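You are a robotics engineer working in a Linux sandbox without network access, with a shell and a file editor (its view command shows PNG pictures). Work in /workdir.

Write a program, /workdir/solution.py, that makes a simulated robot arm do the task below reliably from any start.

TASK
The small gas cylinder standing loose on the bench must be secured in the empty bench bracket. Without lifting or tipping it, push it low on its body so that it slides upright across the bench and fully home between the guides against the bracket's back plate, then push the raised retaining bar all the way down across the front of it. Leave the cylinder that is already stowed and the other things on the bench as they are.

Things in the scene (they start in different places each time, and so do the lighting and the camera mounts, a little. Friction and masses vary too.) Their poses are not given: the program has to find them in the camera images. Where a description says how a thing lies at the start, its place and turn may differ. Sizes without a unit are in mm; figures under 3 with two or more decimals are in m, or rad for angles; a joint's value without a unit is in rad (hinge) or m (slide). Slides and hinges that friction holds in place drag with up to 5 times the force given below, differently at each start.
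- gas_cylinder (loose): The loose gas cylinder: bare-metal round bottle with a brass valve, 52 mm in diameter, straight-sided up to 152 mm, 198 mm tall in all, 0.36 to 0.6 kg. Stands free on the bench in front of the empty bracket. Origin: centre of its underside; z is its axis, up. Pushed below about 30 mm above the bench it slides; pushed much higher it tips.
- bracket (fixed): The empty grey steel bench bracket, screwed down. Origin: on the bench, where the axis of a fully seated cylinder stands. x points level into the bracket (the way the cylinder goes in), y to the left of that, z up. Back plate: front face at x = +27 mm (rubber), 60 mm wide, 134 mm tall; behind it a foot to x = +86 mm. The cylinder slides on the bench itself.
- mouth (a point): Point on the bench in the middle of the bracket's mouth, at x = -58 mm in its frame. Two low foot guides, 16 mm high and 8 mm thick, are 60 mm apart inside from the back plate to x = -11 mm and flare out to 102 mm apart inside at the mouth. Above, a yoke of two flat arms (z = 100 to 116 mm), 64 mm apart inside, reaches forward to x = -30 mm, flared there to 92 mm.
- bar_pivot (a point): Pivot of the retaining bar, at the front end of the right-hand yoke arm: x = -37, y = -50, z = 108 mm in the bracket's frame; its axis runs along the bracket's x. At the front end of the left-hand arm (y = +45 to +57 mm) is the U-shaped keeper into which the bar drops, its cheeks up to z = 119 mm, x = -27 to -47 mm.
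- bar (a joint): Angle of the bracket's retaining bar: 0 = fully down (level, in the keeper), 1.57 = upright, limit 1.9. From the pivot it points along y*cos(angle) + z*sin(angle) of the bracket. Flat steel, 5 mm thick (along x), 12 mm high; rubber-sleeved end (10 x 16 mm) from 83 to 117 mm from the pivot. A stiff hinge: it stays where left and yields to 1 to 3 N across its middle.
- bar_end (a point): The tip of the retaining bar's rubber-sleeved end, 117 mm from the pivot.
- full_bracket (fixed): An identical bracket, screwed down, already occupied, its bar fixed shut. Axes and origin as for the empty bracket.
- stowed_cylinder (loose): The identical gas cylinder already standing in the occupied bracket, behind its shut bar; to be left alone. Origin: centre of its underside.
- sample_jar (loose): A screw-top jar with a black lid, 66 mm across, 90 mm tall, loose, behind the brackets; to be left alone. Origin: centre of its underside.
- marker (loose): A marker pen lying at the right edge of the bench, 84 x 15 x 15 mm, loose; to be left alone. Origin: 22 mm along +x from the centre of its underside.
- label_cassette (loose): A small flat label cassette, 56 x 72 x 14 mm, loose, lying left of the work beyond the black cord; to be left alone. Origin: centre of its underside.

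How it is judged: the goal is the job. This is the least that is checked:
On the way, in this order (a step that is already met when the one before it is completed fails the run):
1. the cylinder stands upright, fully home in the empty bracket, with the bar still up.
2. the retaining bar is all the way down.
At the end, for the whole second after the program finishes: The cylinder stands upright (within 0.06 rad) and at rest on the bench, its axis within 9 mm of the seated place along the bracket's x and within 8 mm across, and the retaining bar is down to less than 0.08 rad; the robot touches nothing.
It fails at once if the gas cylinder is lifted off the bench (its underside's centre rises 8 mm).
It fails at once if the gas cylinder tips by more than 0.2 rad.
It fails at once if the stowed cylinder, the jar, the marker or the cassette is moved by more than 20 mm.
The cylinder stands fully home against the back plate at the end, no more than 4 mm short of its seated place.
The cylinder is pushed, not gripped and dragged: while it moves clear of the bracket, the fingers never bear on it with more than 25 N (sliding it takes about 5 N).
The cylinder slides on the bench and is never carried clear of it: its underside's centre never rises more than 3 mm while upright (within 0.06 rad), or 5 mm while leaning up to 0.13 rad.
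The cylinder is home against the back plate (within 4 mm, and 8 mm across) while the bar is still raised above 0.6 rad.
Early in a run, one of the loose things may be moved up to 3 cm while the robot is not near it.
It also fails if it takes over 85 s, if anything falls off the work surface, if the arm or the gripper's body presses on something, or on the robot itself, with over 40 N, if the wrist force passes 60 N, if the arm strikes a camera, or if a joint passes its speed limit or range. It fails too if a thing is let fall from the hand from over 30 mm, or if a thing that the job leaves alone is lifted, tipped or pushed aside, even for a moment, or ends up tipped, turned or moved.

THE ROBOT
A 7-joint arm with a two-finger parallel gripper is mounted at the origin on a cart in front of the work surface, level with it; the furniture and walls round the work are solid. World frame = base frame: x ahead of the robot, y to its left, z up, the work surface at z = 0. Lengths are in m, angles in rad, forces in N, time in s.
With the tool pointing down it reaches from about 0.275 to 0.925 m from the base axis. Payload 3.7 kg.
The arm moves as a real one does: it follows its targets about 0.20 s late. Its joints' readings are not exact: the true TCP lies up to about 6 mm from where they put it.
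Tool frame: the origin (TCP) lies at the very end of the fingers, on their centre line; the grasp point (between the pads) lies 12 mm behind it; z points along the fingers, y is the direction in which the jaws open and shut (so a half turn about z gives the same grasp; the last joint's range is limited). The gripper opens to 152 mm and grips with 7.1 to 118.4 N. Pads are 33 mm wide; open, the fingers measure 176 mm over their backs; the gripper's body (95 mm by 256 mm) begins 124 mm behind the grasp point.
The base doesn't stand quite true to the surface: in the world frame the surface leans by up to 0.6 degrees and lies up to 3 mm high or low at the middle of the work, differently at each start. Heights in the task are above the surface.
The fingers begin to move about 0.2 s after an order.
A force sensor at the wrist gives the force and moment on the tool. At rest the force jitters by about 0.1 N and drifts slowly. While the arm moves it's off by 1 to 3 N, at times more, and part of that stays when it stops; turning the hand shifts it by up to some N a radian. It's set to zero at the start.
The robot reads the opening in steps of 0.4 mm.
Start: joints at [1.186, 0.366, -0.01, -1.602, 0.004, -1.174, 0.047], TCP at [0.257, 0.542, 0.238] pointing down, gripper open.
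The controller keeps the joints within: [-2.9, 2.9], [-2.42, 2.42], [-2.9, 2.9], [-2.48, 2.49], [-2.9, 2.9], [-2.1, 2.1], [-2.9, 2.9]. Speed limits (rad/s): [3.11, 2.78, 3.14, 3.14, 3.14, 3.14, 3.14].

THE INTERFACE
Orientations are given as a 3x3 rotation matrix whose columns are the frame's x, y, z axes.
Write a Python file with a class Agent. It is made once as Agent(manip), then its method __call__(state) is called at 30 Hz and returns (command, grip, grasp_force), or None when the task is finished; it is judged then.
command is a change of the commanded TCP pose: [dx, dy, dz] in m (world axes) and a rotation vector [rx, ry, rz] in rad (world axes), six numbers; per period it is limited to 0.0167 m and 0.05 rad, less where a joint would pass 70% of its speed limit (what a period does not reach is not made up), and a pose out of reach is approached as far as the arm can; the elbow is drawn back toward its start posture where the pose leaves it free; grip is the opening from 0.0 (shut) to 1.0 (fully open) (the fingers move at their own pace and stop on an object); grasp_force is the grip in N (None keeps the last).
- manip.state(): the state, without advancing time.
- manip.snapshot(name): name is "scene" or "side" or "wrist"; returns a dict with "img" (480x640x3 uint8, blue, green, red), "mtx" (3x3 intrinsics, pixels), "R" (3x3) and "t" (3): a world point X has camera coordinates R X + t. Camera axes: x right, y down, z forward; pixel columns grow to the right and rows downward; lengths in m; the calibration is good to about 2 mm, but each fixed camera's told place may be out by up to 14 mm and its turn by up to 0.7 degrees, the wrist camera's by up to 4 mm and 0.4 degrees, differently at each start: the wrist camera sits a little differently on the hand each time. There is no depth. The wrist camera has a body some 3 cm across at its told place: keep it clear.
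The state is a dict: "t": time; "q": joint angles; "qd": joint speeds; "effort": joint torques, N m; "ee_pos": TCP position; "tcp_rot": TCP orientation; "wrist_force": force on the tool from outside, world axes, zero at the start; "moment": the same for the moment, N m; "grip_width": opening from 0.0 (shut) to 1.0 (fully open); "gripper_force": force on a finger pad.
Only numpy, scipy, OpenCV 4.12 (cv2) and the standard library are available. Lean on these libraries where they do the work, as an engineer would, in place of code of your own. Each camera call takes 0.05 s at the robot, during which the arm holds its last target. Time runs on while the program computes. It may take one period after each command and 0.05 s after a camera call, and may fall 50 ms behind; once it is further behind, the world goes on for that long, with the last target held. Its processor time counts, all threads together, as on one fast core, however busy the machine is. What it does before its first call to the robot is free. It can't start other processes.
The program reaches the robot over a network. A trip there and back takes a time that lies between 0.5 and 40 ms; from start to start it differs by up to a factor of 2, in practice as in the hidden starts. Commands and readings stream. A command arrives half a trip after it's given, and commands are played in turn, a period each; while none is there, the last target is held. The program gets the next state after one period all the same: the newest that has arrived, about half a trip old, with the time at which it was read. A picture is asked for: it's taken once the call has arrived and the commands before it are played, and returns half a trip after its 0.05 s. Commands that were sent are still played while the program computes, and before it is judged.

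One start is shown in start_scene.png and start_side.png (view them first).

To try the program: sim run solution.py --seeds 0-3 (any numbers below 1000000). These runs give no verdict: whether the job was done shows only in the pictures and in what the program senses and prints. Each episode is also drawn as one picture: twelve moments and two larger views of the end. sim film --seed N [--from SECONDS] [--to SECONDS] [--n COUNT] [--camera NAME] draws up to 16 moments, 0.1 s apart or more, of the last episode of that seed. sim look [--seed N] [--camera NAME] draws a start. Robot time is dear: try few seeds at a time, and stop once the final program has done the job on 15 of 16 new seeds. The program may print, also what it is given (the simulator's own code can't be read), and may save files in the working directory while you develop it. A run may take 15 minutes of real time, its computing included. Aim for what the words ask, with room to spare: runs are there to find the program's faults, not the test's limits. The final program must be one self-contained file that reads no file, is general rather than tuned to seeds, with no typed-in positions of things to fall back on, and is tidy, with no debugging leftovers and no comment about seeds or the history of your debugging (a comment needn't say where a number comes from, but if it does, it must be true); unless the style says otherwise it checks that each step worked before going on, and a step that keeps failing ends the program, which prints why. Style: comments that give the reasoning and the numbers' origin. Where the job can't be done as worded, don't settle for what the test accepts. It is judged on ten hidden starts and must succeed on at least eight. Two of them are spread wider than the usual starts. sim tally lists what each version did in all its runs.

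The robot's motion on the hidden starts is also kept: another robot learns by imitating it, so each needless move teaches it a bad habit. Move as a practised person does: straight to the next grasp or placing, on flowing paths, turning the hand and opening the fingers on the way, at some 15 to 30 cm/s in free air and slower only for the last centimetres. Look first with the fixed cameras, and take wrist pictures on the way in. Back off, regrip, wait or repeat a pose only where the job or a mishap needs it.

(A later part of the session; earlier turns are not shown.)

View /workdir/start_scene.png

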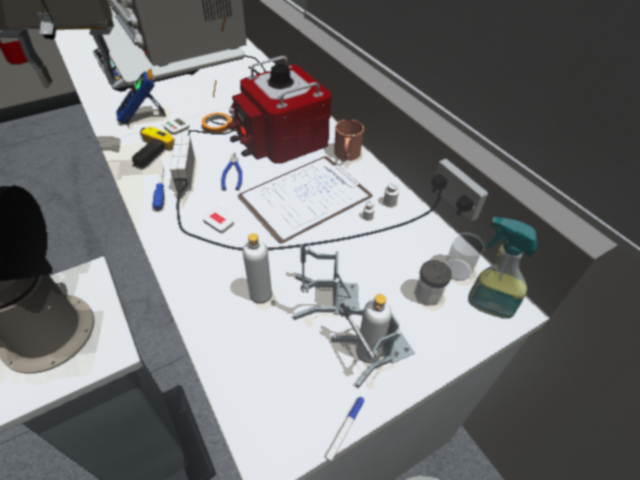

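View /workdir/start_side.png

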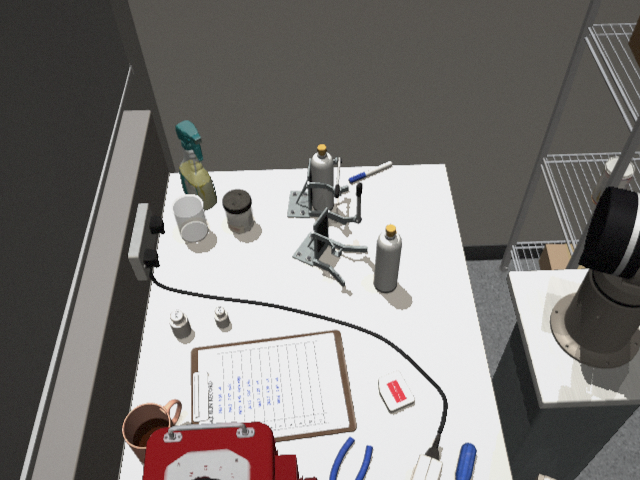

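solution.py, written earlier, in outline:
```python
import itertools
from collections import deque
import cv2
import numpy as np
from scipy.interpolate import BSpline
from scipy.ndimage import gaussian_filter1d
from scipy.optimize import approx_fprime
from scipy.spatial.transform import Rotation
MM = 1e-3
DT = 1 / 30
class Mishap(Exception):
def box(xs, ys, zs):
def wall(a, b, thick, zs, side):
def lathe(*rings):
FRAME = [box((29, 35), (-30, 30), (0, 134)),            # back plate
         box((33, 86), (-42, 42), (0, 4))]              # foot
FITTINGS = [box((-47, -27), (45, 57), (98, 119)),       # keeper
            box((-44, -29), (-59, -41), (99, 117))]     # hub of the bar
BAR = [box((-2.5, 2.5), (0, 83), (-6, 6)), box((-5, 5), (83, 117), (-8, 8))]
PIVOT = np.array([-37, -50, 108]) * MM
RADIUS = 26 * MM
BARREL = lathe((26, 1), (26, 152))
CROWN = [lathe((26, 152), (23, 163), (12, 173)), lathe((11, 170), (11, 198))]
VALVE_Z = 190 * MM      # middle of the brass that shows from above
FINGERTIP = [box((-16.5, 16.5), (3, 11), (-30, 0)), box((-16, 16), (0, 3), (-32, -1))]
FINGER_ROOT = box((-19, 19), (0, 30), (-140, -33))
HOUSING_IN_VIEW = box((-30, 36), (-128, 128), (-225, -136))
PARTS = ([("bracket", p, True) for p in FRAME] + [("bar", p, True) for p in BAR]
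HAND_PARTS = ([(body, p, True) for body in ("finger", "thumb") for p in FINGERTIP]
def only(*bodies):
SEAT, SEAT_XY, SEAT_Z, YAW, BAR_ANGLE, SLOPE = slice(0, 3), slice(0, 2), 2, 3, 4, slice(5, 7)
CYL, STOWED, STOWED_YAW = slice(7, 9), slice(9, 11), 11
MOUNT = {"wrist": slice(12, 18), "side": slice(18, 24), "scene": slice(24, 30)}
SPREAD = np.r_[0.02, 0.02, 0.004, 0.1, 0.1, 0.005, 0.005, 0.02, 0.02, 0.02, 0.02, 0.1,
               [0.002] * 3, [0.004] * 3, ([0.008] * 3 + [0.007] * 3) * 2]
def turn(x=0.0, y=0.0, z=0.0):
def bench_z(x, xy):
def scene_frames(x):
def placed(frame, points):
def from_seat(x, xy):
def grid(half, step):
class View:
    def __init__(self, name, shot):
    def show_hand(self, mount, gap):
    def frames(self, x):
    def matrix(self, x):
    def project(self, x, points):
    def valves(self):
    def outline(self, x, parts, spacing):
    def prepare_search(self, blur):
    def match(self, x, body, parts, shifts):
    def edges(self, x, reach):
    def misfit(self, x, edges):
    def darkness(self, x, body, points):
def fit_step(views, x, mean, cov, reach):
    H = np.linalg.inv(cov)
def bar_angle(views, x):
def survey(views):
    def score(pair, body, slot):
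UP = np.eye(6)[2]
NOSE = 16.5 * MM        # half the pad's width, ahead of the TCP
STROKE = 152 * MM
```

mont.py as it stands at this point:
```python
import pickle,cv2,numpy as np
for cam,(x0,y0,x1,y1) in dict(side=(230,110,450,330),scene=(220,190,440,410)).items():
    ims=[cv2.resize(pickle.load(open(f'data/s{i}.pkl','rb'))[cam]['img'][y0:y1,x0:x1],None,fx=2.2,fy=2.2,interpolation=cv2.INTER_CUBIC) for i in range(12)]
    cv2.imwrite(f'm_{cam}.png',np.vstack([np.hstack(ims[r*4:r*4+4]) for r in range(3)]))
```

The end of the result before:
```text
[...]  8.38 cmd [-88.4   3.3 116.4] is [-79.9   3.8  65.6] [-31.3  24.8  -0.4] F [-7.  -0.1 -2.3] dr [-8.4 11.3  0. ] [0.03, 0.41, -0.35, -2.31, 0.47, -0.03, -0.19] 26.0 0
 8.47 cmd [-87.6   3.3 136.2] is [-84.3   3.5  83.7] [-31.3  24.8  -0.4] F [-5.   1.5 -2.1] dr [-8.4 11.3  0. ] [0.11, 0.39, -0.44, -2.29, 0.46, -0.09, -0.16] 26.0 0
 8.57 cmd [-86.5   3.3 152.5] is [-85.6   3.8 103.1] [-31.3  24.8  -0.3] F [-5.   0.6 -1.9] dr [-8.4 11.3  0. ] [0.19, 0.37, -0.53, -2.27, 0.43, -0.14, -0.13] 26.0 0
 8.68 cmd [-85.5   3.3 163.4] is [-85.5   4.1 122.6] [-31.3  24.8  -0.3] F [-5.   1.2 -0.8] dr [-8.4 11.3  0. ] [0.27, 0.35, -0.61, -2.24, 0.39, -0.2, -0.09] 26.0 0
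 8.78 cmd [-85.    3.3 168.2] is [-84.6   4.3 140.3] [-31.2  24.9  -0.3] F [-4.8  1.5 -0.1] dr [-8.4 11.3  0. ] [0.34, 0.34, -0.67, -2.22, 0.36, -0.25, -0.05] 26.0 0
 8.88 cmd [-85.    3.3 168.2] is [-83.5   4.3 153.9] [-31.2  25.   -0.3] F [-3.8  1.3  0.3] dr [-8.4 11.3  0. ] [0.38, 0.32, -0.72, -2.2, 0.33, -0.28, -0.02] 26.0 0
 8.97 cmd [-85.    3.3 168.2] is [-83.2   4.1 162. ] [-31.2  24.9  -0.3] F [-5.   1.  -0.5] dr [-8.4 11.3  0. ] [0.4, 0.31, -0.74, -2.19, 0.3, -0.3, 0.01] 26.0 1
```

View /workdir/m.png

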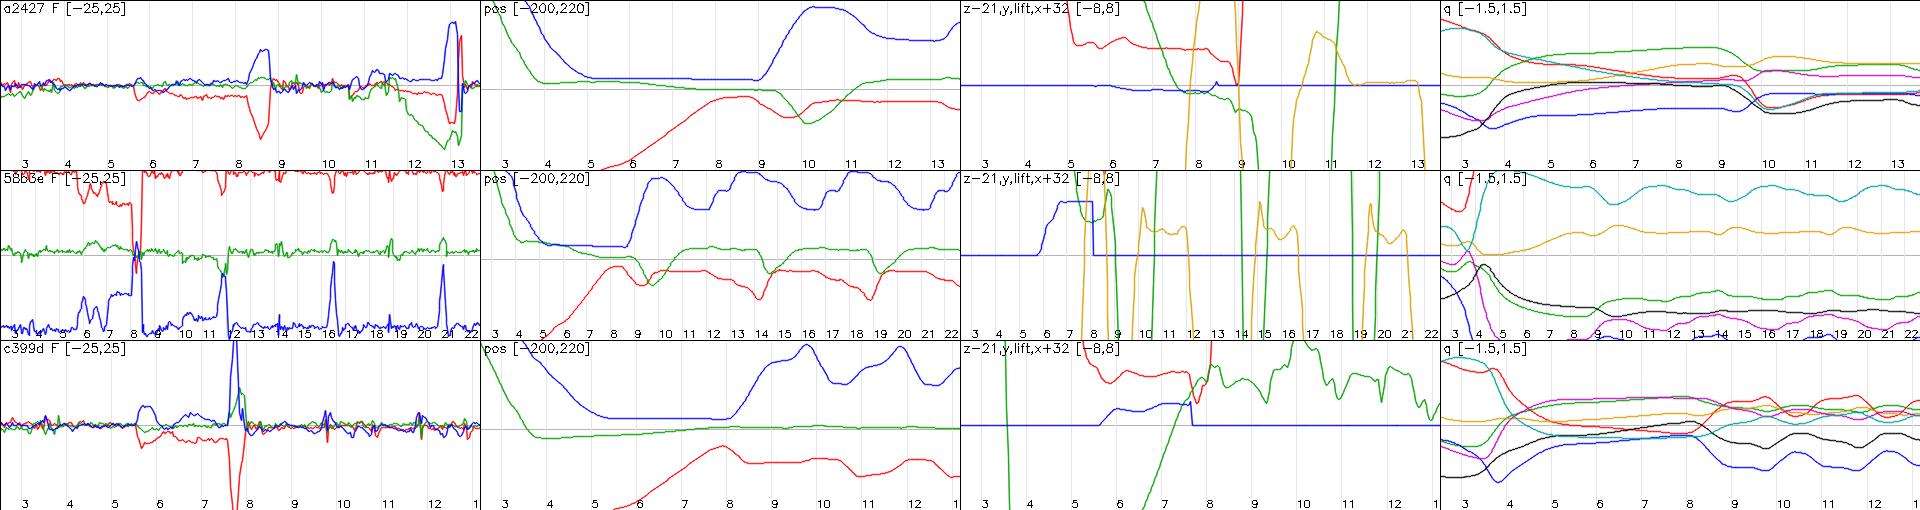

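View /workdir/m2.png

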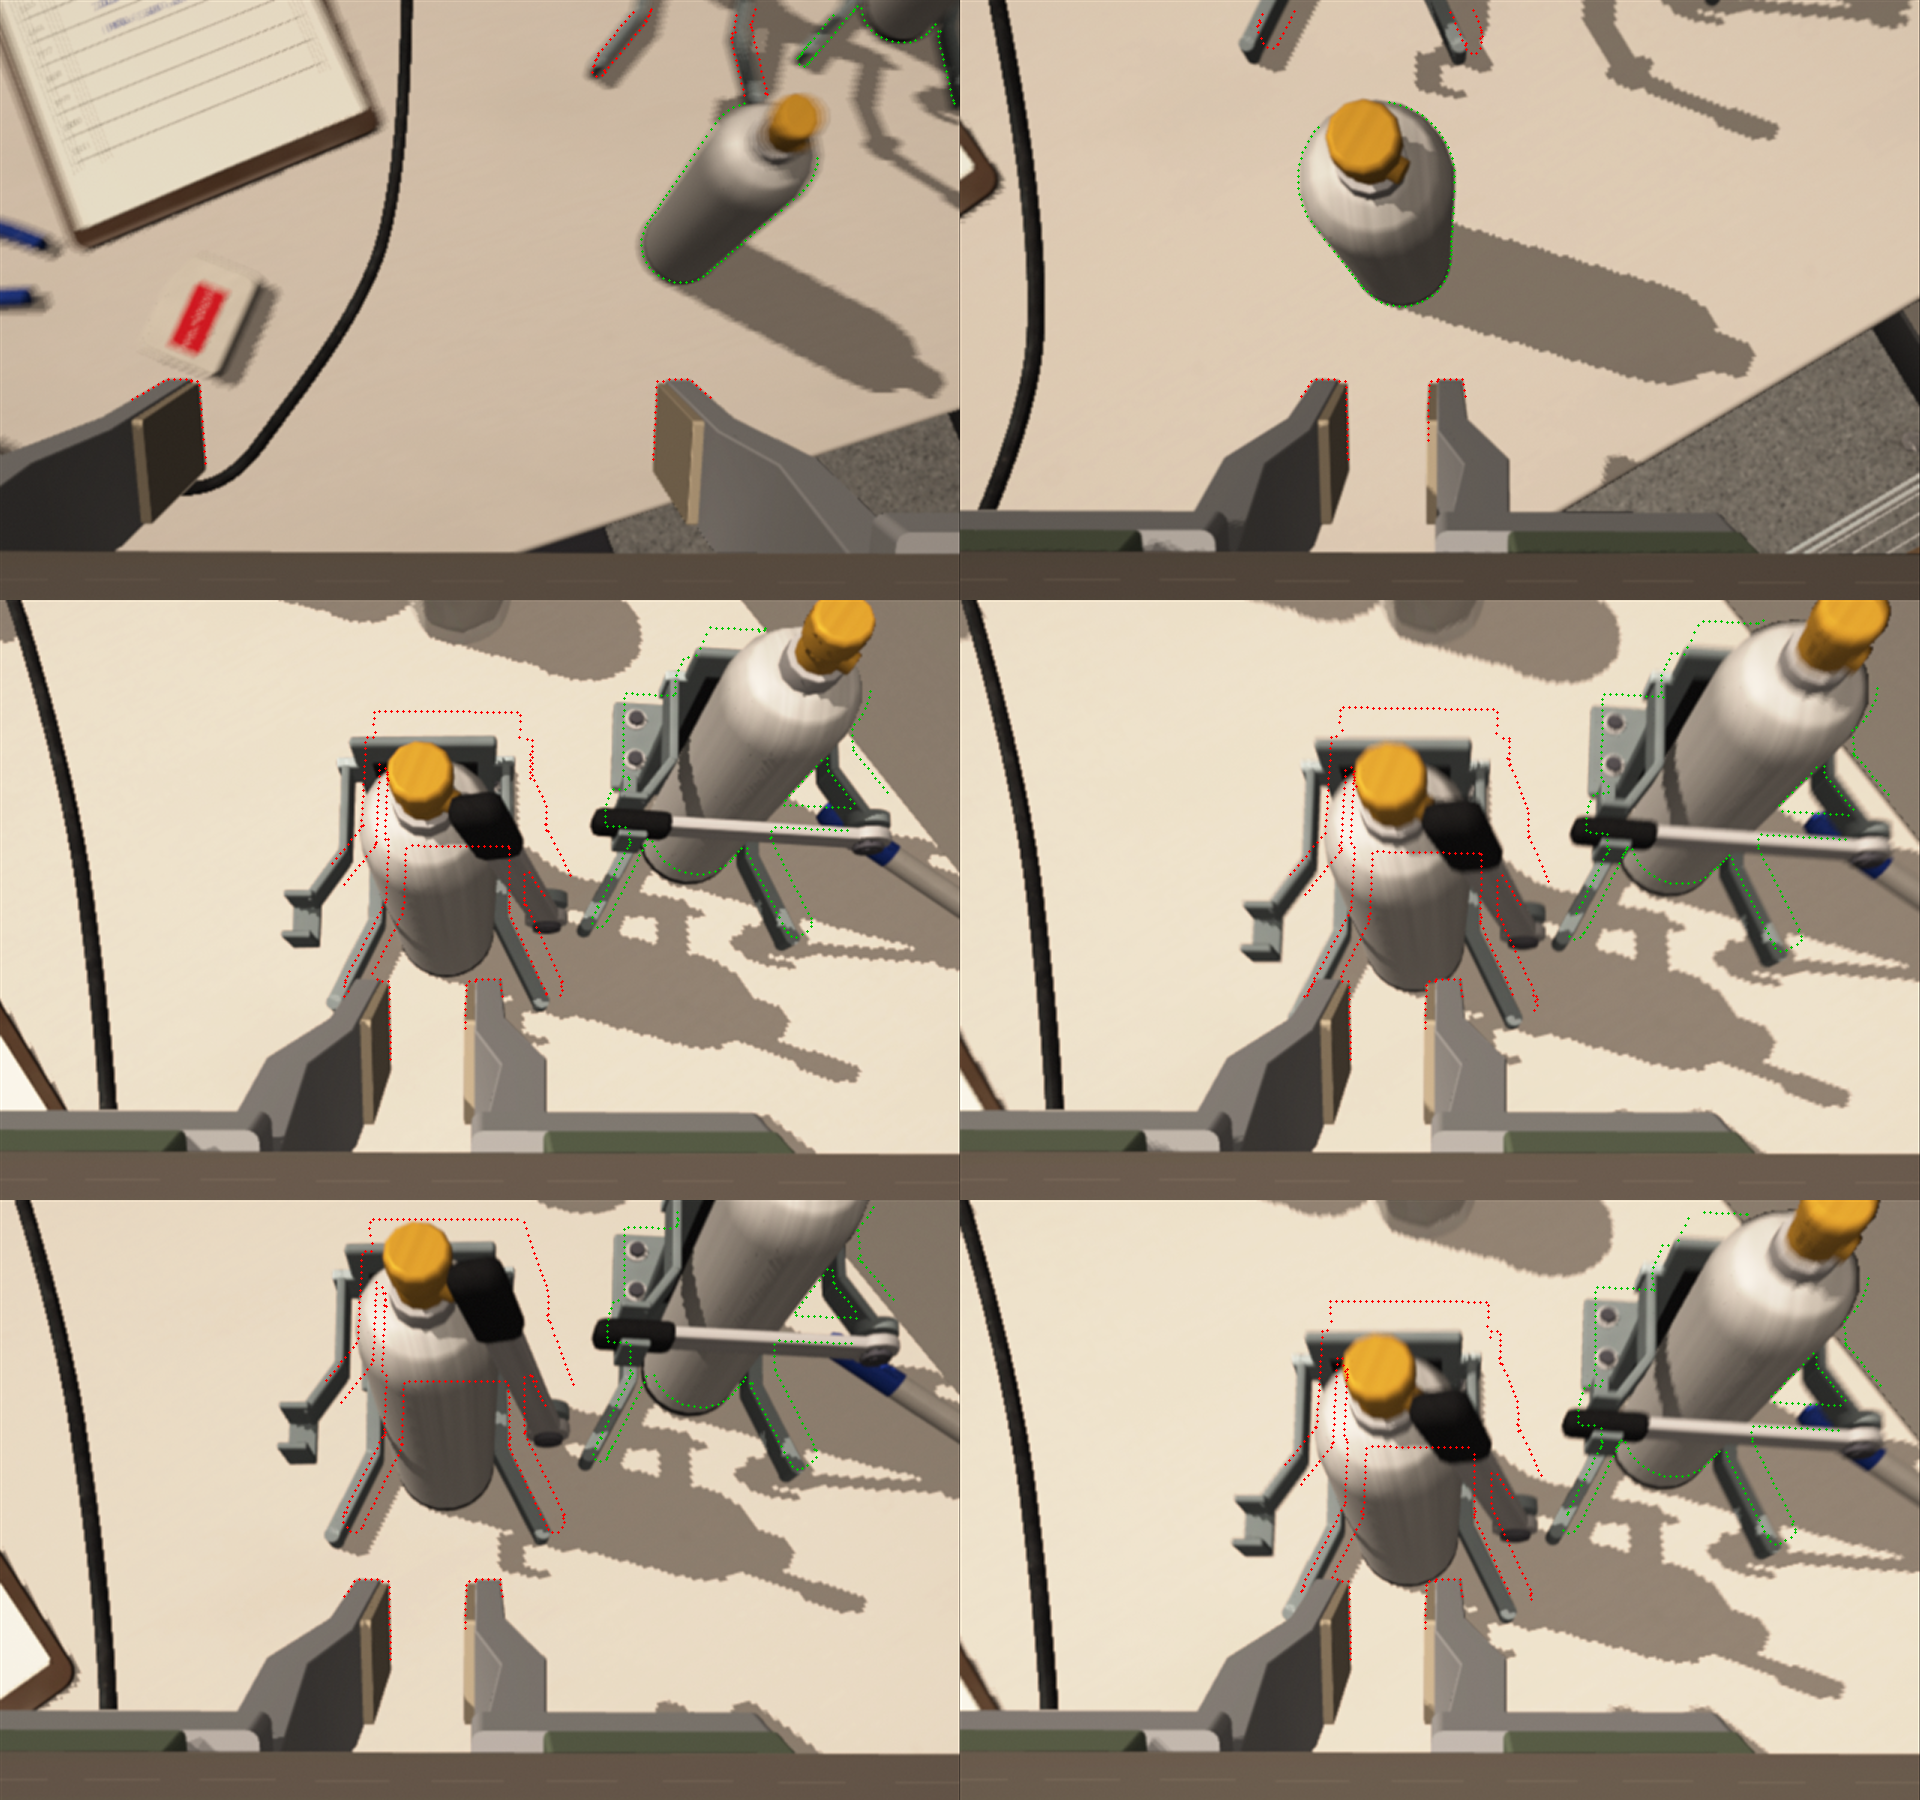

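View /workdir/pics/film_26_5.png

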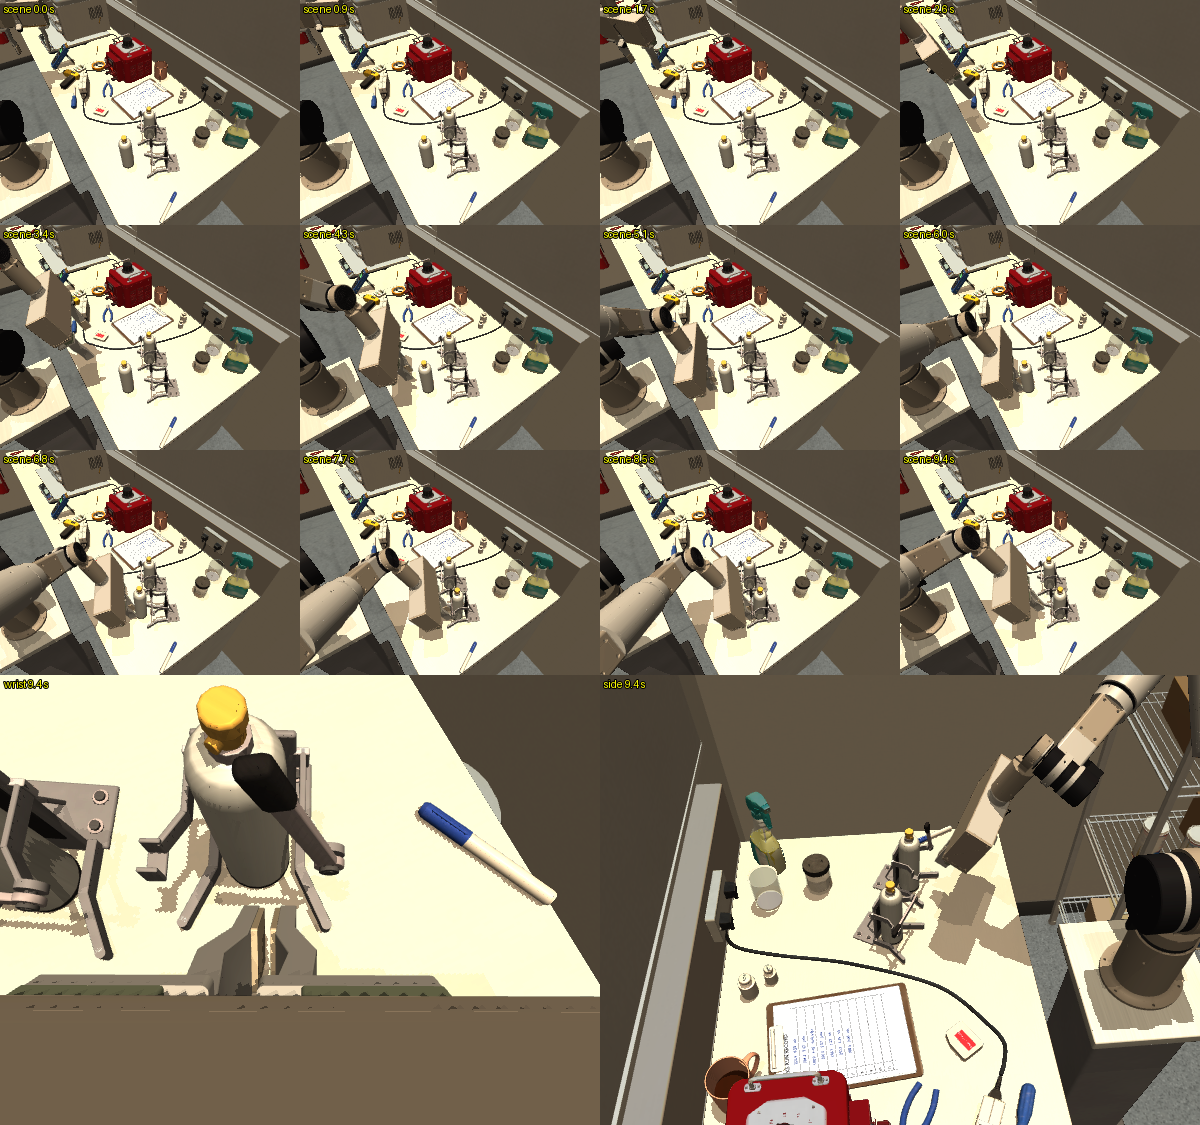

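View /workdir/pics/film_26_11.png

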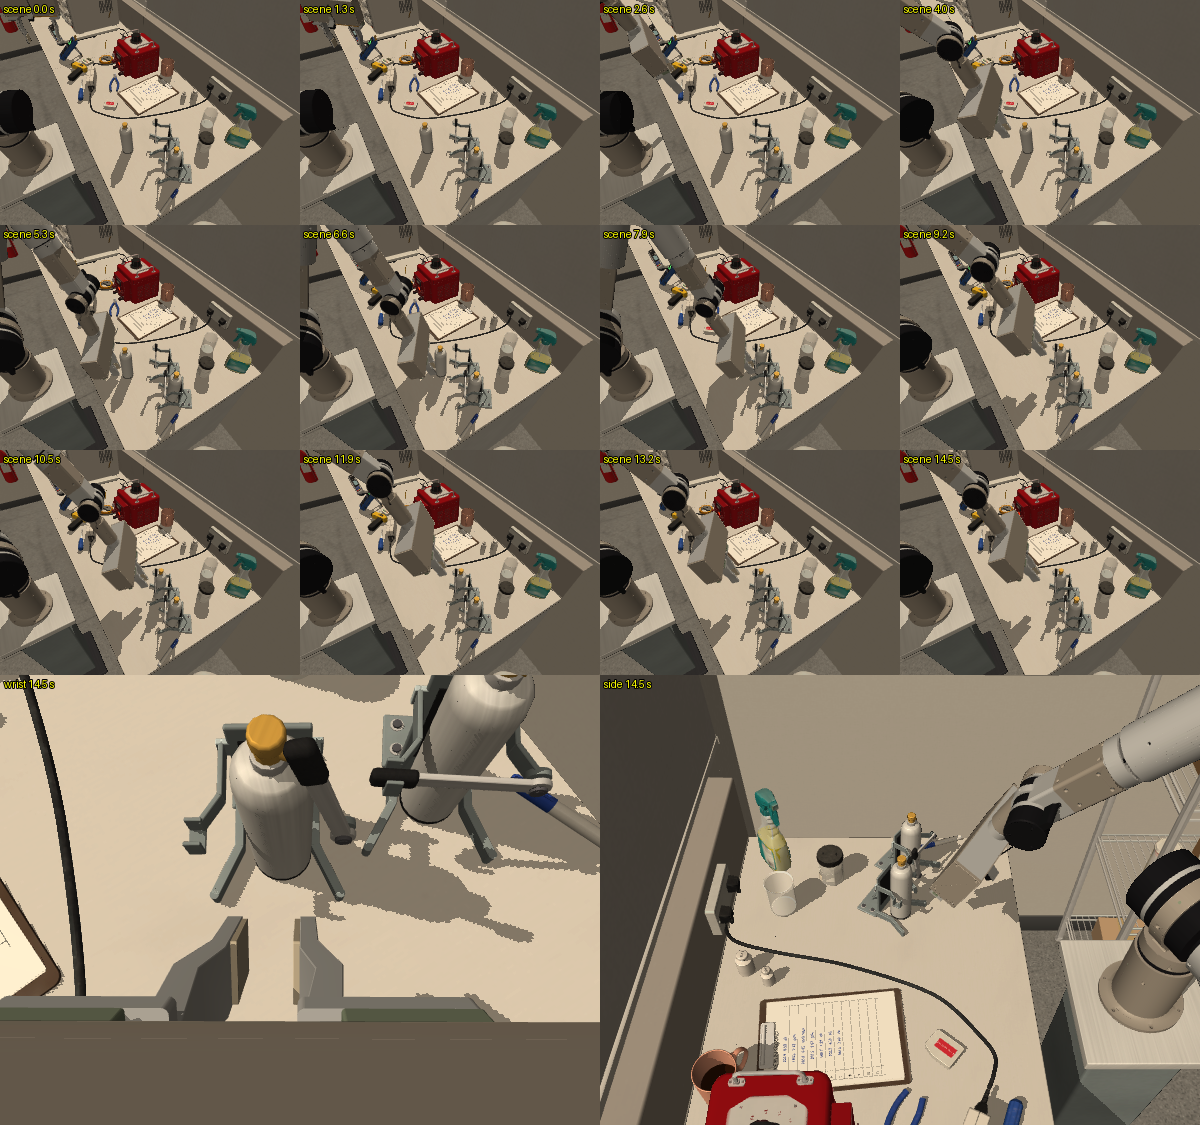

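```bash
cd /workdir; cat > ik.py <<'E'
import numpy as np,pickle,cv2
def R_(v): return cv2.Rodrigues(np.array(v,float))[0]
AX=np.array([[0,0,1],[0,1,0],[0,0,1],[0,-1,0],[0,0,1],[0,-1,0],[0,0,1]],float)
OFF=np.array([[0,0,0],[0,.09,.3034],[0,0,0],[0,-.0698,.5506],[0,0,0],[0,-.0504,.4371],[0,0,0]])
LIM=np.array([2.9,2.42,2.9,2.48,2.9,2.1,2.9]);Q0=np.array([1.186,.366,-.01,-1.602,.004,-1.174,.047])
def fk(q):
    R=np.eye(3);p=np.zeros(3);A=[];P=[]
    for i in range(7):
        p=p+R@OFF[i];A.append(R@AX[i]);P.append(p);R=R@R_(AX[i]*q[i])
    p=p+R[:,2]*.4102;A=np.array(A);P=np.array(P)
    return p,R*[-1,-1,1],np.vstack([np.cross(A,p-P).T,A.T]),P
def track(Ps,Rs,k=np.array([0,0,.02,0,.02,0,0]),w=np.ones(7),lam=.01,q=Q0):
    out=[];q=q.copy()
    for p,R in zip(Ps,Rs):
        for it in range(2):
            p0,R0,J,_=fk(q);e=np.r_[p-p0,cv2.Rodrigues(R@R0.T)[0].ravel()]
            W=np.diag(w);Ji=W@J.T@np.linalg.inv(J@W@J.T+lam**2*np.eye(6))
            dq=Ji@e
            if it==0:
                n=np.linalg.svd(J)[2][-1];dq+=n*(n@(k*(Q0-q)))
            q=np.clip(q+dq,-LIM,LIM)
        out.append(q)
    return np.array(out)
if __name__=='__main__':
    from scipy.optimize import least_squares
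    np.set_printoptions(precision=3,suppress=True,linewidth=200)
    D=[]
    for h in['f907b','b6716','a2427','58b3e','c399d']:
        L=pickle.load(open(f'runs/{h}.pkl','rb'))['log'][:330]
        D.append([np.array([l[0][k] for l in L]) for k in('ee_pos','tcp_rot','q')])
    # regression of null-space speed on posture error
    X=[];Y=[]
    for P,R,Q in D:
        for i in range(10,len(Q)-10,2):
            J=fk(Q[i])[2];n=np.linalg.svd(J)[2][-1];n*=np.sign(n[2]);dq=(Q[i+4]-Q[i-4])/8
            X.append(np.r_[n*(Q0-Q[i])]);Y.append(n@dq)
    X=np.array(X);Y=np.array(Y);c=np.linalg.lstsq(X,Y,rcond=None)[0];print(c,np.std(Y),np.std(Y-X@c))
    def f(p): return np.concatenate([(track(P[::2],R[::2],2*p[:7]/100,np.exp(np.r_[0,p[7:13]]))-Q[::2])[::4].ravel() for P,R,Q in D]+[p[7:]*.02])
    s=least_squares(f,np.r_[c*100,np.zeros(6)],loss='soft_l1',f_scale=.05,diff_step=None,max_nfev=12);print(s.x,np.std(s.fun))
    for P,R,Q in D:
        E=track(P,R,s.x[:7]/100,np.exp(np.r_[0,s.x[7:13]]));print(np.abs(E-Q).max(0));print(np.c_[Q[::30],E[::30]])
E
OMP_NUM_THREADS=1 python3 ik.py
```

```text
[-0.002  0.024  0.025  0.081  0.017  0.001 -0.003] 0.006031577198014844 0.0033955180430460447
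[-0.29   1.955  2.025  5.417  1.868  1.469 -0.188 -0.12  -0.027  1.109  0.671 -0.214 -0.089] 0.011520793620156724
[0.028 0.007 0.025 0.007 0.036 0.004 0.035]
[[ 1.186  0.367 -0.01  -1.603  0.004 -1.174  0.047  1.186  0.367 -0.01  -1.602  0.004 -1.174  0.047]
 [ 1.209  0.172 -0.177 -1.884 -0.026 -0.994  0.361  1.203  0.171 -0.171 -1.885 -0.028 -0.994  0.363]
 [ 1.109 -0.067 -0.366 -2.194 -0.34  -0.864  0.967  1.116 -0.066 -0.372 -2.193 -0.34  -0.864  0.967]
 [ 0.69   0.091 -0.599 -2.235 -0.432 -0.561  0.917  0.709  0.096 -0.619 -2.232 -0.425 -0.56   0.912]
 [ 0.447  0.541 -0.57  -2.356 -0.256  0.016  0.781  0.446  0.541 -0.569 -2.356 -0.251  0.015  0.775]
 [ 0.353  0.603 -0.504 -2.308 -0.102  0.045  0.611  0.354  0.604 -0.505 -2.309 -0.116  0.047  0.625]
 [ 0.181  0.612 -0.422 -2.196 -0.053 -0.016  0.461  0.18   0.612 -0.422 -2.2   -0.086 -0.013  0.493]
 [ 0.032  0.649 -0.346 -2.046 -0.032 -0.099  0.358  0.028  0.647 -0.341 -2.051 -0.066 -0.096  0.39 ]
 [ 0.024  0.658 -0.343 -2.025  0.005 -0.114  0.319  0.021  0.657 -0.338 -2.028 -0.019 -0.112  0.342]
 [-0.116  0.302 -0.308 -2.029  0.035 -0.41   0.101 -0.132  0.297 -0.289 -2.034  0.017 -0.409  0.117]
 [-0.137  0.327 -0.243 -1.938  0.018 -0.468  0.156 -0.143  0.325 -0.234 -1.94   0.01  -0.468  0.162]]
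[0.029 0.007 0.027 0.007 0.033 0.004 0.034]
[[ 1.186  0.367 -0.01  -1.603  0.004 -1.174  0.047  1.186  0.367 -0.01  -1.602  0.004 -1.174  0.047]
 [ 1.214  0.151 -0.181 -1.91  -0.016 -0.975  0.384  1.21   0.15  -0.176 -1.911 -0.017 -0.975  0.384]
 [ 1.104 -0.155 -0.33  -2.268 -0.365 -0.845  1.058  1.114 -0.154 -0.339 -2.267 -0.366 -0.846  1.061]
 [ 0.729  0.077 -0.683 -2.349 -0.336 -0.426  0.838  0.711  0.072 -0.665 -2.352 -0.344 -0.427  0.843]
 [ 0.206  0.386 -0.332 -2.434 -0.041 -0.063  0.477  0.206  0.386 -0.333 -2.433 -0.037 -0.064  0.473]
 [ 0.178  0.457 -0.322 -2.414  0.044  0.023  0.382  0.177  0.456 -0.322 -2.413  0.058  0.021  0.368]
 [ 0.096  0.514 -0.292 -2.299  0.079  0.018  0.306  0.095  0.514 -0.292 -2.297  0.099  0.015  0.285]
 [ 0.024  0.568 -0.264 -2.181  0.097 -0.01   0.251  0.025  0.568 -0.265 -2.177  0.122 -0.013  0.226]
 [ 0.032  0.558 -0.266 -2.196  0.131 -0.018  0.222  0.032  0.559 -0.268 -2.193  0.162 -0.022  0.19 ]
 [-0.108  0.516 -0.162 -1.995  0.122 -0.581  0.179 -0.09   0.522 -0.186 -1.989  0.146 -0.584  0.157]
 [-0.155  0.541 -0.121 -1.944  0.096 -0.647  0.186 -0.138  0.546 -0.143 -1.938  0.116 -0.65   0.167]]
[0.046 0.012 0.04  0.007 0.051 0.005 0.046]
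[[ 1.186  0.367 -0.01  -1.603  0.004 -1.174  0.047  1.186  0.367 -0.01  -1.602  0.004 -1.174  0.047]
 [ 1.244  0.152 -0.172 -1.914 -0.07  -0.993  0.367  1.236  0.15  -0.162 -1.916 -0.072 -0.993  0.369]
 [ 1.172 -0.153 -0.317 -2.272 -0.424 -0.926  0.943  1.177 -0.152 -0.322 -2.272 -0.425 -0.926  0.944]
 [ 0.877 -0.054 -0.731 -2.35  -0.615 -0.616  0.836  0.831 -0.058 -0.692 -2.354 -0.614 -0.614  0.827]
 [ 0.394  0.458 -0.559 -2.432 -0.28  -0.062  0.472  0.39   0.456 -0.557 -2.436 -0.322 -0.059  0.511]
 [ 0.354  0.554 -0.531 -2.413 -0.109  0.048  0.318  0.355  0.555 -0.533 -2.416 -0.137  0.052  0.345]
 [ 0.247  0.586 -0.476 -2.31  -0.021  0.039  0.18   0.248  0.587 -0.478 -2.312 -0.044  0.042  0.203]
 [ 0.141  0.635 -0.42  -2.174  0.03   0.017  0.083  0.141  0.635 -0.421 -2.176  0.016  0.019  0.097]
 [ 0.114  0.657 -0.406 -2.105  0.071 -0.027  0.034  0.114  0.657 -0.406 -2.105  0.071 -0.027  0.034]
 [ 0.024  0.359 -0.396 -2.144  0.078 -0.244 -0.111  0.018  0.356 -0.388 -2.147  0.063 -0.243 -0.097]
 [-0.355  0.255 -0.144 -1.977  0.225 -0.509 -0.349 -0.338  0.26  -0.165 -1.972  0.238 -0.511 -0.36 ]]
[0.075 0.029 0.071 0.006 0.086 0.03  0.065]
[[ 1.186  0.367 -0.01  -1.603  0.004 -1.174  0.047  1.186  0.367 -0.01  -1.602  0.004 -1.174  0.047]
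 [ 1.156  0.143 -0.161 -1.908  0.052 -0.982  0.204  1.153  0.142 -0.157 -1.909  0.051 -0.982  0.205]
 [ 0.943 -0.238 -0.372 -2.278 -0.106 -0.78   0.5    0.955 -0.238 -0.381 -2.277 -0.111 -0.78   0.506]
 [ 0.934 -0.135 -1.096 -2.248  0.063 -0.556  0.081  0.931 -0.133 -1.096 -2.247  0.068 -0.556  0.075]
 [ 1.803 -0.467 -1.887 -2.472 -1.348 -0.31   1.421  1.83  -0.449 -1.922 -2.476 -1.356 -0.286  1.434]
 [ 1.687 -0.875 -1.645 -2.418 -1.567 -0.722  1.475  1.681 -0.888 -1.632 -2.418 -1.564 -0.738  1.469]
 [ 1.699 -1.013 -1.604 -2.298 -1.548 -0.858  1.352  1.692 -1.035 -1.584 -2.297 -1.549 -0.885  1.345]
 [ 1.78  -1.079 -1.633 -2.12  -1.502 -0.907  1.213  1.776 -1.092 -1.62  -2.119 -1.506 -0.923  1.211]
 [ 1.776 -1.077 -1.618 -2.121 -1.479 -0.92   1.208  1.775 -1.081 -1.613 -2.121 -1.48  -0.925  1.207]
 [ 1.665 -0.807 -1.456 -1.976 -1.147 -1.08   0.884  1.668 -0.782 -1.481 -1.976 -1.128 -1.05   0.875]
 [ 1.845 -0.759 -1.552 -2.03  -1.2   -1.03   1.082  1.848 -0.751 -1.561 -2.03  -1.195 -1.02   1.079]]
[0.063 0.018 0.041 0.006 0.034 0.02  0.048]
[[ 1.186  0.367 -0.01  -1.603  0.004 -1.174  0.047  1.186  0.367 -0.01  -1.603  0.004 -1.174  0.047]
 [ 1.236  0.131 -0.172 -1.932 -0.02  -0.979  0.395  1.232  0.13  -0.167 -1.933 -0.021 -0.979  0.396]
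 [ 1.138 -0.275 -0.258 -2.34  -0.369 -0.911  1.111  1.145 -0.275 -0.263 -2.339 -0.371 -0.912  1.114]
 [ 0.963 -0.256 -0.814 -2.402 -0.551 -0.726  1.003  0.899 -0.238 -0.782 -2.402 -0.521 -0.706  0.956]
 [ 0.19   0.295 -0.522 -2.404  0.361 -0.273 -0.096  0.192  0.296 -0.525 -2.403  0.365 -0.274 -0.101]
 [-0.019  0.394 -0.331 -2.392  0.455 -0.183 -0.213 -0.023  0.392 -0.325 -2.394  0.442 -0.181 -0.2  ]
 [-0.077  0.438 -0.268 -2.337  0.477 -0.088 -0.231 -0.081  0.436 -0.261 -2.341  0.451 -0.084 -0.205]
 [-0.144  0.496 -0.188 -2.276  0.477  0.028 -0.226 -0.143  0.496 -0.188 -2.279  0.447  0.032 -0.194]
 [ 0.272  0.353 -0.607 -2.243  0.395 -0.199 -0.09   0.264  0.348 -0.595 -2.248  0.368 -0.195 -0.064]
 [ 0.497  0.242 -0.812 -2.136  0.145 -0.415  0.158  0.481  0.233 -0.791 -2.141  0.118 -0.413  0.181]
 [ 0.331  0.314 -0.623 -2.295  0.245 -0.19   0.091  0.332  0.314 -0.625 -2.294  0.249 -0.19   0.086]]
```

```bash
cd /workdir; cat > ev.py <<'E'
import solution as S
from solution import *
import ik,pickle,os
np.set_printoptions(precision=2,suppress=True,linewidth=220)
K=np.array([-0.29,1.955,2.025,5.417,1.868,1.469,-0.188])/100;W=np.exp([0,-0.12,-0.027,1.109,0.671,-0.214,-0.089])
if not os.path.exists('data/xs.npy'):
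    np.save('data/xs.npy',[survey([View(n,d[n]) for n in('side','scene')]) for d in(pickle.load(open(f'data/s{i}.pkl','rb')) for i in range(12))])
XS=list(np.load('data/xs.npy'))
rng=np.random.default_rng(0)
for i in range(24):
    x=np.zeros(30);r=rng.uniform(.55,.72) if i%2 else rng.uniform(.54,.58);az=rng.uniform(-.62,-.26);x[:2]=r*np.cos(az),r*np.sin(az);x[3]=-.42+rng.uniform(-.25,.25);x[4]=rng.uniform(1.2,1.8)
    T=turn(z=x[3])[:2,:2];x[CYL]=x[:2]+T@[-rng.uniform(.125,.185),rng.uniform(-.05,.05)];x[STOWED]=x[:2]+T@[rng.uniform(-.07,.07),rng.choice([-1,1])*rng.uniform(.13,.16)];XS.append(x)
d0=pickle.load(open('data/s0.pkl','rb'));H0=hand_pose(d0['st']['ee_pos'],d0['st']['tcp_rot']);sh=d0['wrist']
MT=sh["R"]@d0['st']["tcp_rot"],sh["R"]@d0['st']["ee_pos"]+sh["t"]
def play(route):
    rows=np.arange(len(route));row=sp=0;out=[]
    run=np.r_[0,np.cumsum(np.linalg.norm(np.diff(route[:,:3],axis=0),axis=1)+1e-9)]
    room=np.sqrt(np.minimum.accumulate((route[:,6]**2+2*ACCEL*run)[::-1])[::-1]-2*ACCEL*run)
    while row<rows[-1]:
        sp=min(sp+ACCEL*DT,np.interp(row,rows,room));row=np.interp(np.interp(row,rows,run)+sp*DT,run,rows)
        out.append([np.interp(row,rows,c) for c in route.T[:6]]+[row])
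    return np.array(out)
def pix(pose,X):
    p,R=tool_pose(pose);c=((X-p)@R)@MT[0].T+MT[1];c=c@sh['mtx'].T;return c[:,:2]/c[:,2:]
def evaluate(x,rin):
    lean=choose_lean(x);A=play(rin(x,H0,lean));A=A[:-25];B=play(route_to_bar(x,A[-1,:6]))[:-40]
    P=np.vstack([A,B]);Q=ik.track(*tool_pose(P[:,:6]),K,W)
    el=np.array([ik.fk(q)[3][3] for q in Q[::3]]);n=np.argmax(A[:,6]>S.APPROACH_ROWS)
    qd=np.diff(Q,axis=0)*30
    return dict(lean=lean,q2min=Q[:,1].min(),q3=np.abs(Q[:,2]).max(),q4=Q[:,3].min(),q5=np.abs(Q[:,4]).max(),qd=np.abs(qd).max(),ely=el[:,1].min(),q2d=qd[n:len(A)-25,1].min(),T=n/30,A=A,n=n,Q=Q)
def table(rin,verbose=True):
    R=[evaluate(x,rin) for x in XS];keys='q2min q3 q4 q5 qd ely q2d T'.split()
    M=np.array([[r[k] for k in keys] for r in R])
    if verbose:
        print(keys)
        for i,(x,r,m) in enumerate(zip(XS,R,M)): print(i,np.linalg.norm(x[CYL]).round(2),np.array(r['lean']),m)
    print('med',np.median(M,0),'min',M.min(0),'max',M.max(0),'bad',(M[:,1]>1.0).sum());return R
if __name__=='__main__': table(S.route_in)
E
OMP_NUM_THREADS=1 python3 ev.py
python3 - <<'E'
import pickle,numpy as np,cv2
# top view of the bench for clutter positions
ims=[]
for i in (0,5):
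  d=pickle.load(open(f'/workdir/data/s{i}.pkl','rb'));c=d['scene']
  for z in (0,.2):
    X,Y=np.meshgrid(np.arange(.2,.9,.002),np.arange(.8,-.5,-.002));p=(np.dstack([X,Y,X*0+z])@c['R'].T+c['t'])@c['mtx'].T
    im=cv2.remap(c['img'],(p[...,:2]/p[...,2:]).astype(np.float32),None,1)
    for k in range(0,650,50): cv2.line(im,(0,k),(350,k),(0,255,0));cv2.line(im,(k,0),(k,650),(0,255,0));cv2.putText(im,f'{.8-k*.002:.1f}',(0,k),0,.4,(0,0,255))
    ims.append(im)
cv2.imwrite('/workdir/m.png',np.hstack(ims))
E
```

View /workdir/m.png

```text
['q2min', 'q3', 'q4', 'q5', 'qd', 'ely', 'q2d', 'T']
0 0.47 [ 0.42 -0.16] [-0.07  0.68 -2.46  0.7   1.11 -0.05  0.    4.4 ]
1 0.55 [0.42 0.12] [-1.1   2.   -2.4   1.54  2.03 -0.53 -0.14  5.13]
2 0.49 [ 0.42 -0.  ] [-0.18  0.67 -2.43  0.51  1.1  -0.09  0.02  4.57]
3 0.52 [0.42 0.  ] [-1.07  1.76 -2.47  1.62  8.38 -0.52 -0.12  5.03]
4 0.56 [ 0.42 -0.08] [-0.07  0.62 -2.36  0.46  0.95 -0.05 -0.    4.73]
5 0.46 [0.42 0.  ] [-1.02  1.68 -2.46  1.62  6.42 -0.51 -0.14  4.83]
6 0.52 [ 0.42 -0.04] [-0.18  0.7  -2.43  0.48  1.11 -0.09  0.01  4.73]
7 0.47 [0.42 0.  ] [-0.36  1.06 -2.4   0.56  7.91 -0.16  0.02  4.8 ]
8 0.51 [ 0.42 -0.2 ] [-0.2   0.74 -2.44  0.64  1.16 -0.11  0.    4.77]
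9 0.52 [0.42 0.2 ] [-1.12  2.12 -2.48  1.64  5.38 -0.53 -0.15  4.87]
10 0.47 [ 0.42 -0.  ] [-0.25  0.75 -2.41  0.53  2.02 -0.12  0.02  4.6 ]
11 0.44 [ 0.42 -0.  ] [-0.38  1.07 -2.42  0.58  7.25 -0.17  0.01  4.7 ]
12 0.4 [0.42 0.  ] [-0.33  0.86 -2.48  0.59  3.44 -0.16  0.02  4.5 ]
13 0.6 [0.42 0.08] [-0.01  0.57 -2.28  0.31  0.8  -0.02  0.    4.63]
14 0.43 [ 0.42 -0.  ] [-1.    1.64 -2.48  1.62  5.01 -0.51 -0.14  4.73]
15 0.55 [0.42 0.12] [-0.16  0.72 -2.38  1.67  1.85 -0.07  0.04  4.67]
16 0.38 [ 0.42 -0.  ] [-1.01  1.57 -2.48  1.62  1.62 -0.51 -0.14  4.77]
17 0.47 [ 0.42 -0.  ] [-1.07  1.63 -2.46  1.58  1.3  -0.52 -0.13  5.07]
18 0.42 [0.42 0.  ] [-0.21  0.99 -2.44  0.54  1.67 -0.11  0.04  4.33]
19 0.48 [ 0.42 -0.08] [-0.27  0.81 -2.42  0.61  1.71 -0.13  0.02  4.8 ]
20 0.4 [ 0.42 -0.  ] [-1.01  1.57 -2.48  1.62  1.99 -0.51 -0.14  4.73]
21 0.57 [ 0.42 -0.  ] [-0.07  0.6  -2.37  0.37  0.88 -0.04  0.01  4.63]
22 0.4 [0.42 0.  ] [-1.01  1.62 -2.48  1.62  4.86 -0.5  -0.16  4.5 ]
23 0.56 [ 0.42 -0.  ] [ 0.02  0.57 -2.32  0.4   0.89 -0.   -0.    4.43]
24 0.44 [0.42 0.2 ] [-0.26  0.69 -2.46  0.68  3.41 -0.12  0.01  4.23]
25 0.43 [0.42 0.16] [-0.25  0.86 -2.48  0.55  2.85 -0.12  0.02  4.27]
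26 0.39 [ 0.42 -0.2 ] [-0.92  1.63 -2.48  1.55  2.95 -0.46 -0.12  4.77]
27 0.4 [0.42 0.16] [-1.08  1.58 -2.48  1.57  1.43 -0.52 -0.15  4.77]
28 0.42 [0.42 0.  ] [-1.03  1.62 -2.48  1.61  2.39 -0.51 -0.15  4.7 ]
29 0.57 [ 0.42 -0.2 ] [-1.09  1.68 -2.42  1.68  1.37 -0.53 -0.07  5.5 ]
30 0.43 [ 0.42 -0.12] [-0.42  1.1  -2.45  0.68  7.54 -0.2   0.01  4.77]
31 0.49 [ 0.42 -0.  ] [-0.18  0.65 -2.43  0.47  1.29 -0.09  0.02  4.43]
32 0.4 [0.42 0.  ] [-0.23  0.88 -2.48  0.54  1.85 -0.13  0.03  4.13]
33 0.52 [0.42 0.16] [-0.16  0.62 -2.44  0.36  1.54 -0.08  0.02  4.47]
34 0.42 [0.42 0.16] [-1.06  1.7  -2.48  1.62  2.25 -0.52 -0.17  4.67]
35 0.42 [0.42 0.  ] [-1.03  1.61 -2.48  1.62  1.98 -0.51 -0.15  4.73]
med [-0.35  1.03 -2.45  0.68  1.92 -0.16  0.    4.72] min [-1.12  0.57 -2.48  0.31  0.8  -0.53 -0.17  4.13] max [ 0.02  2.12 -2.28  1.68  8.38 -0.    0.04  5.5 ] bad 18
```

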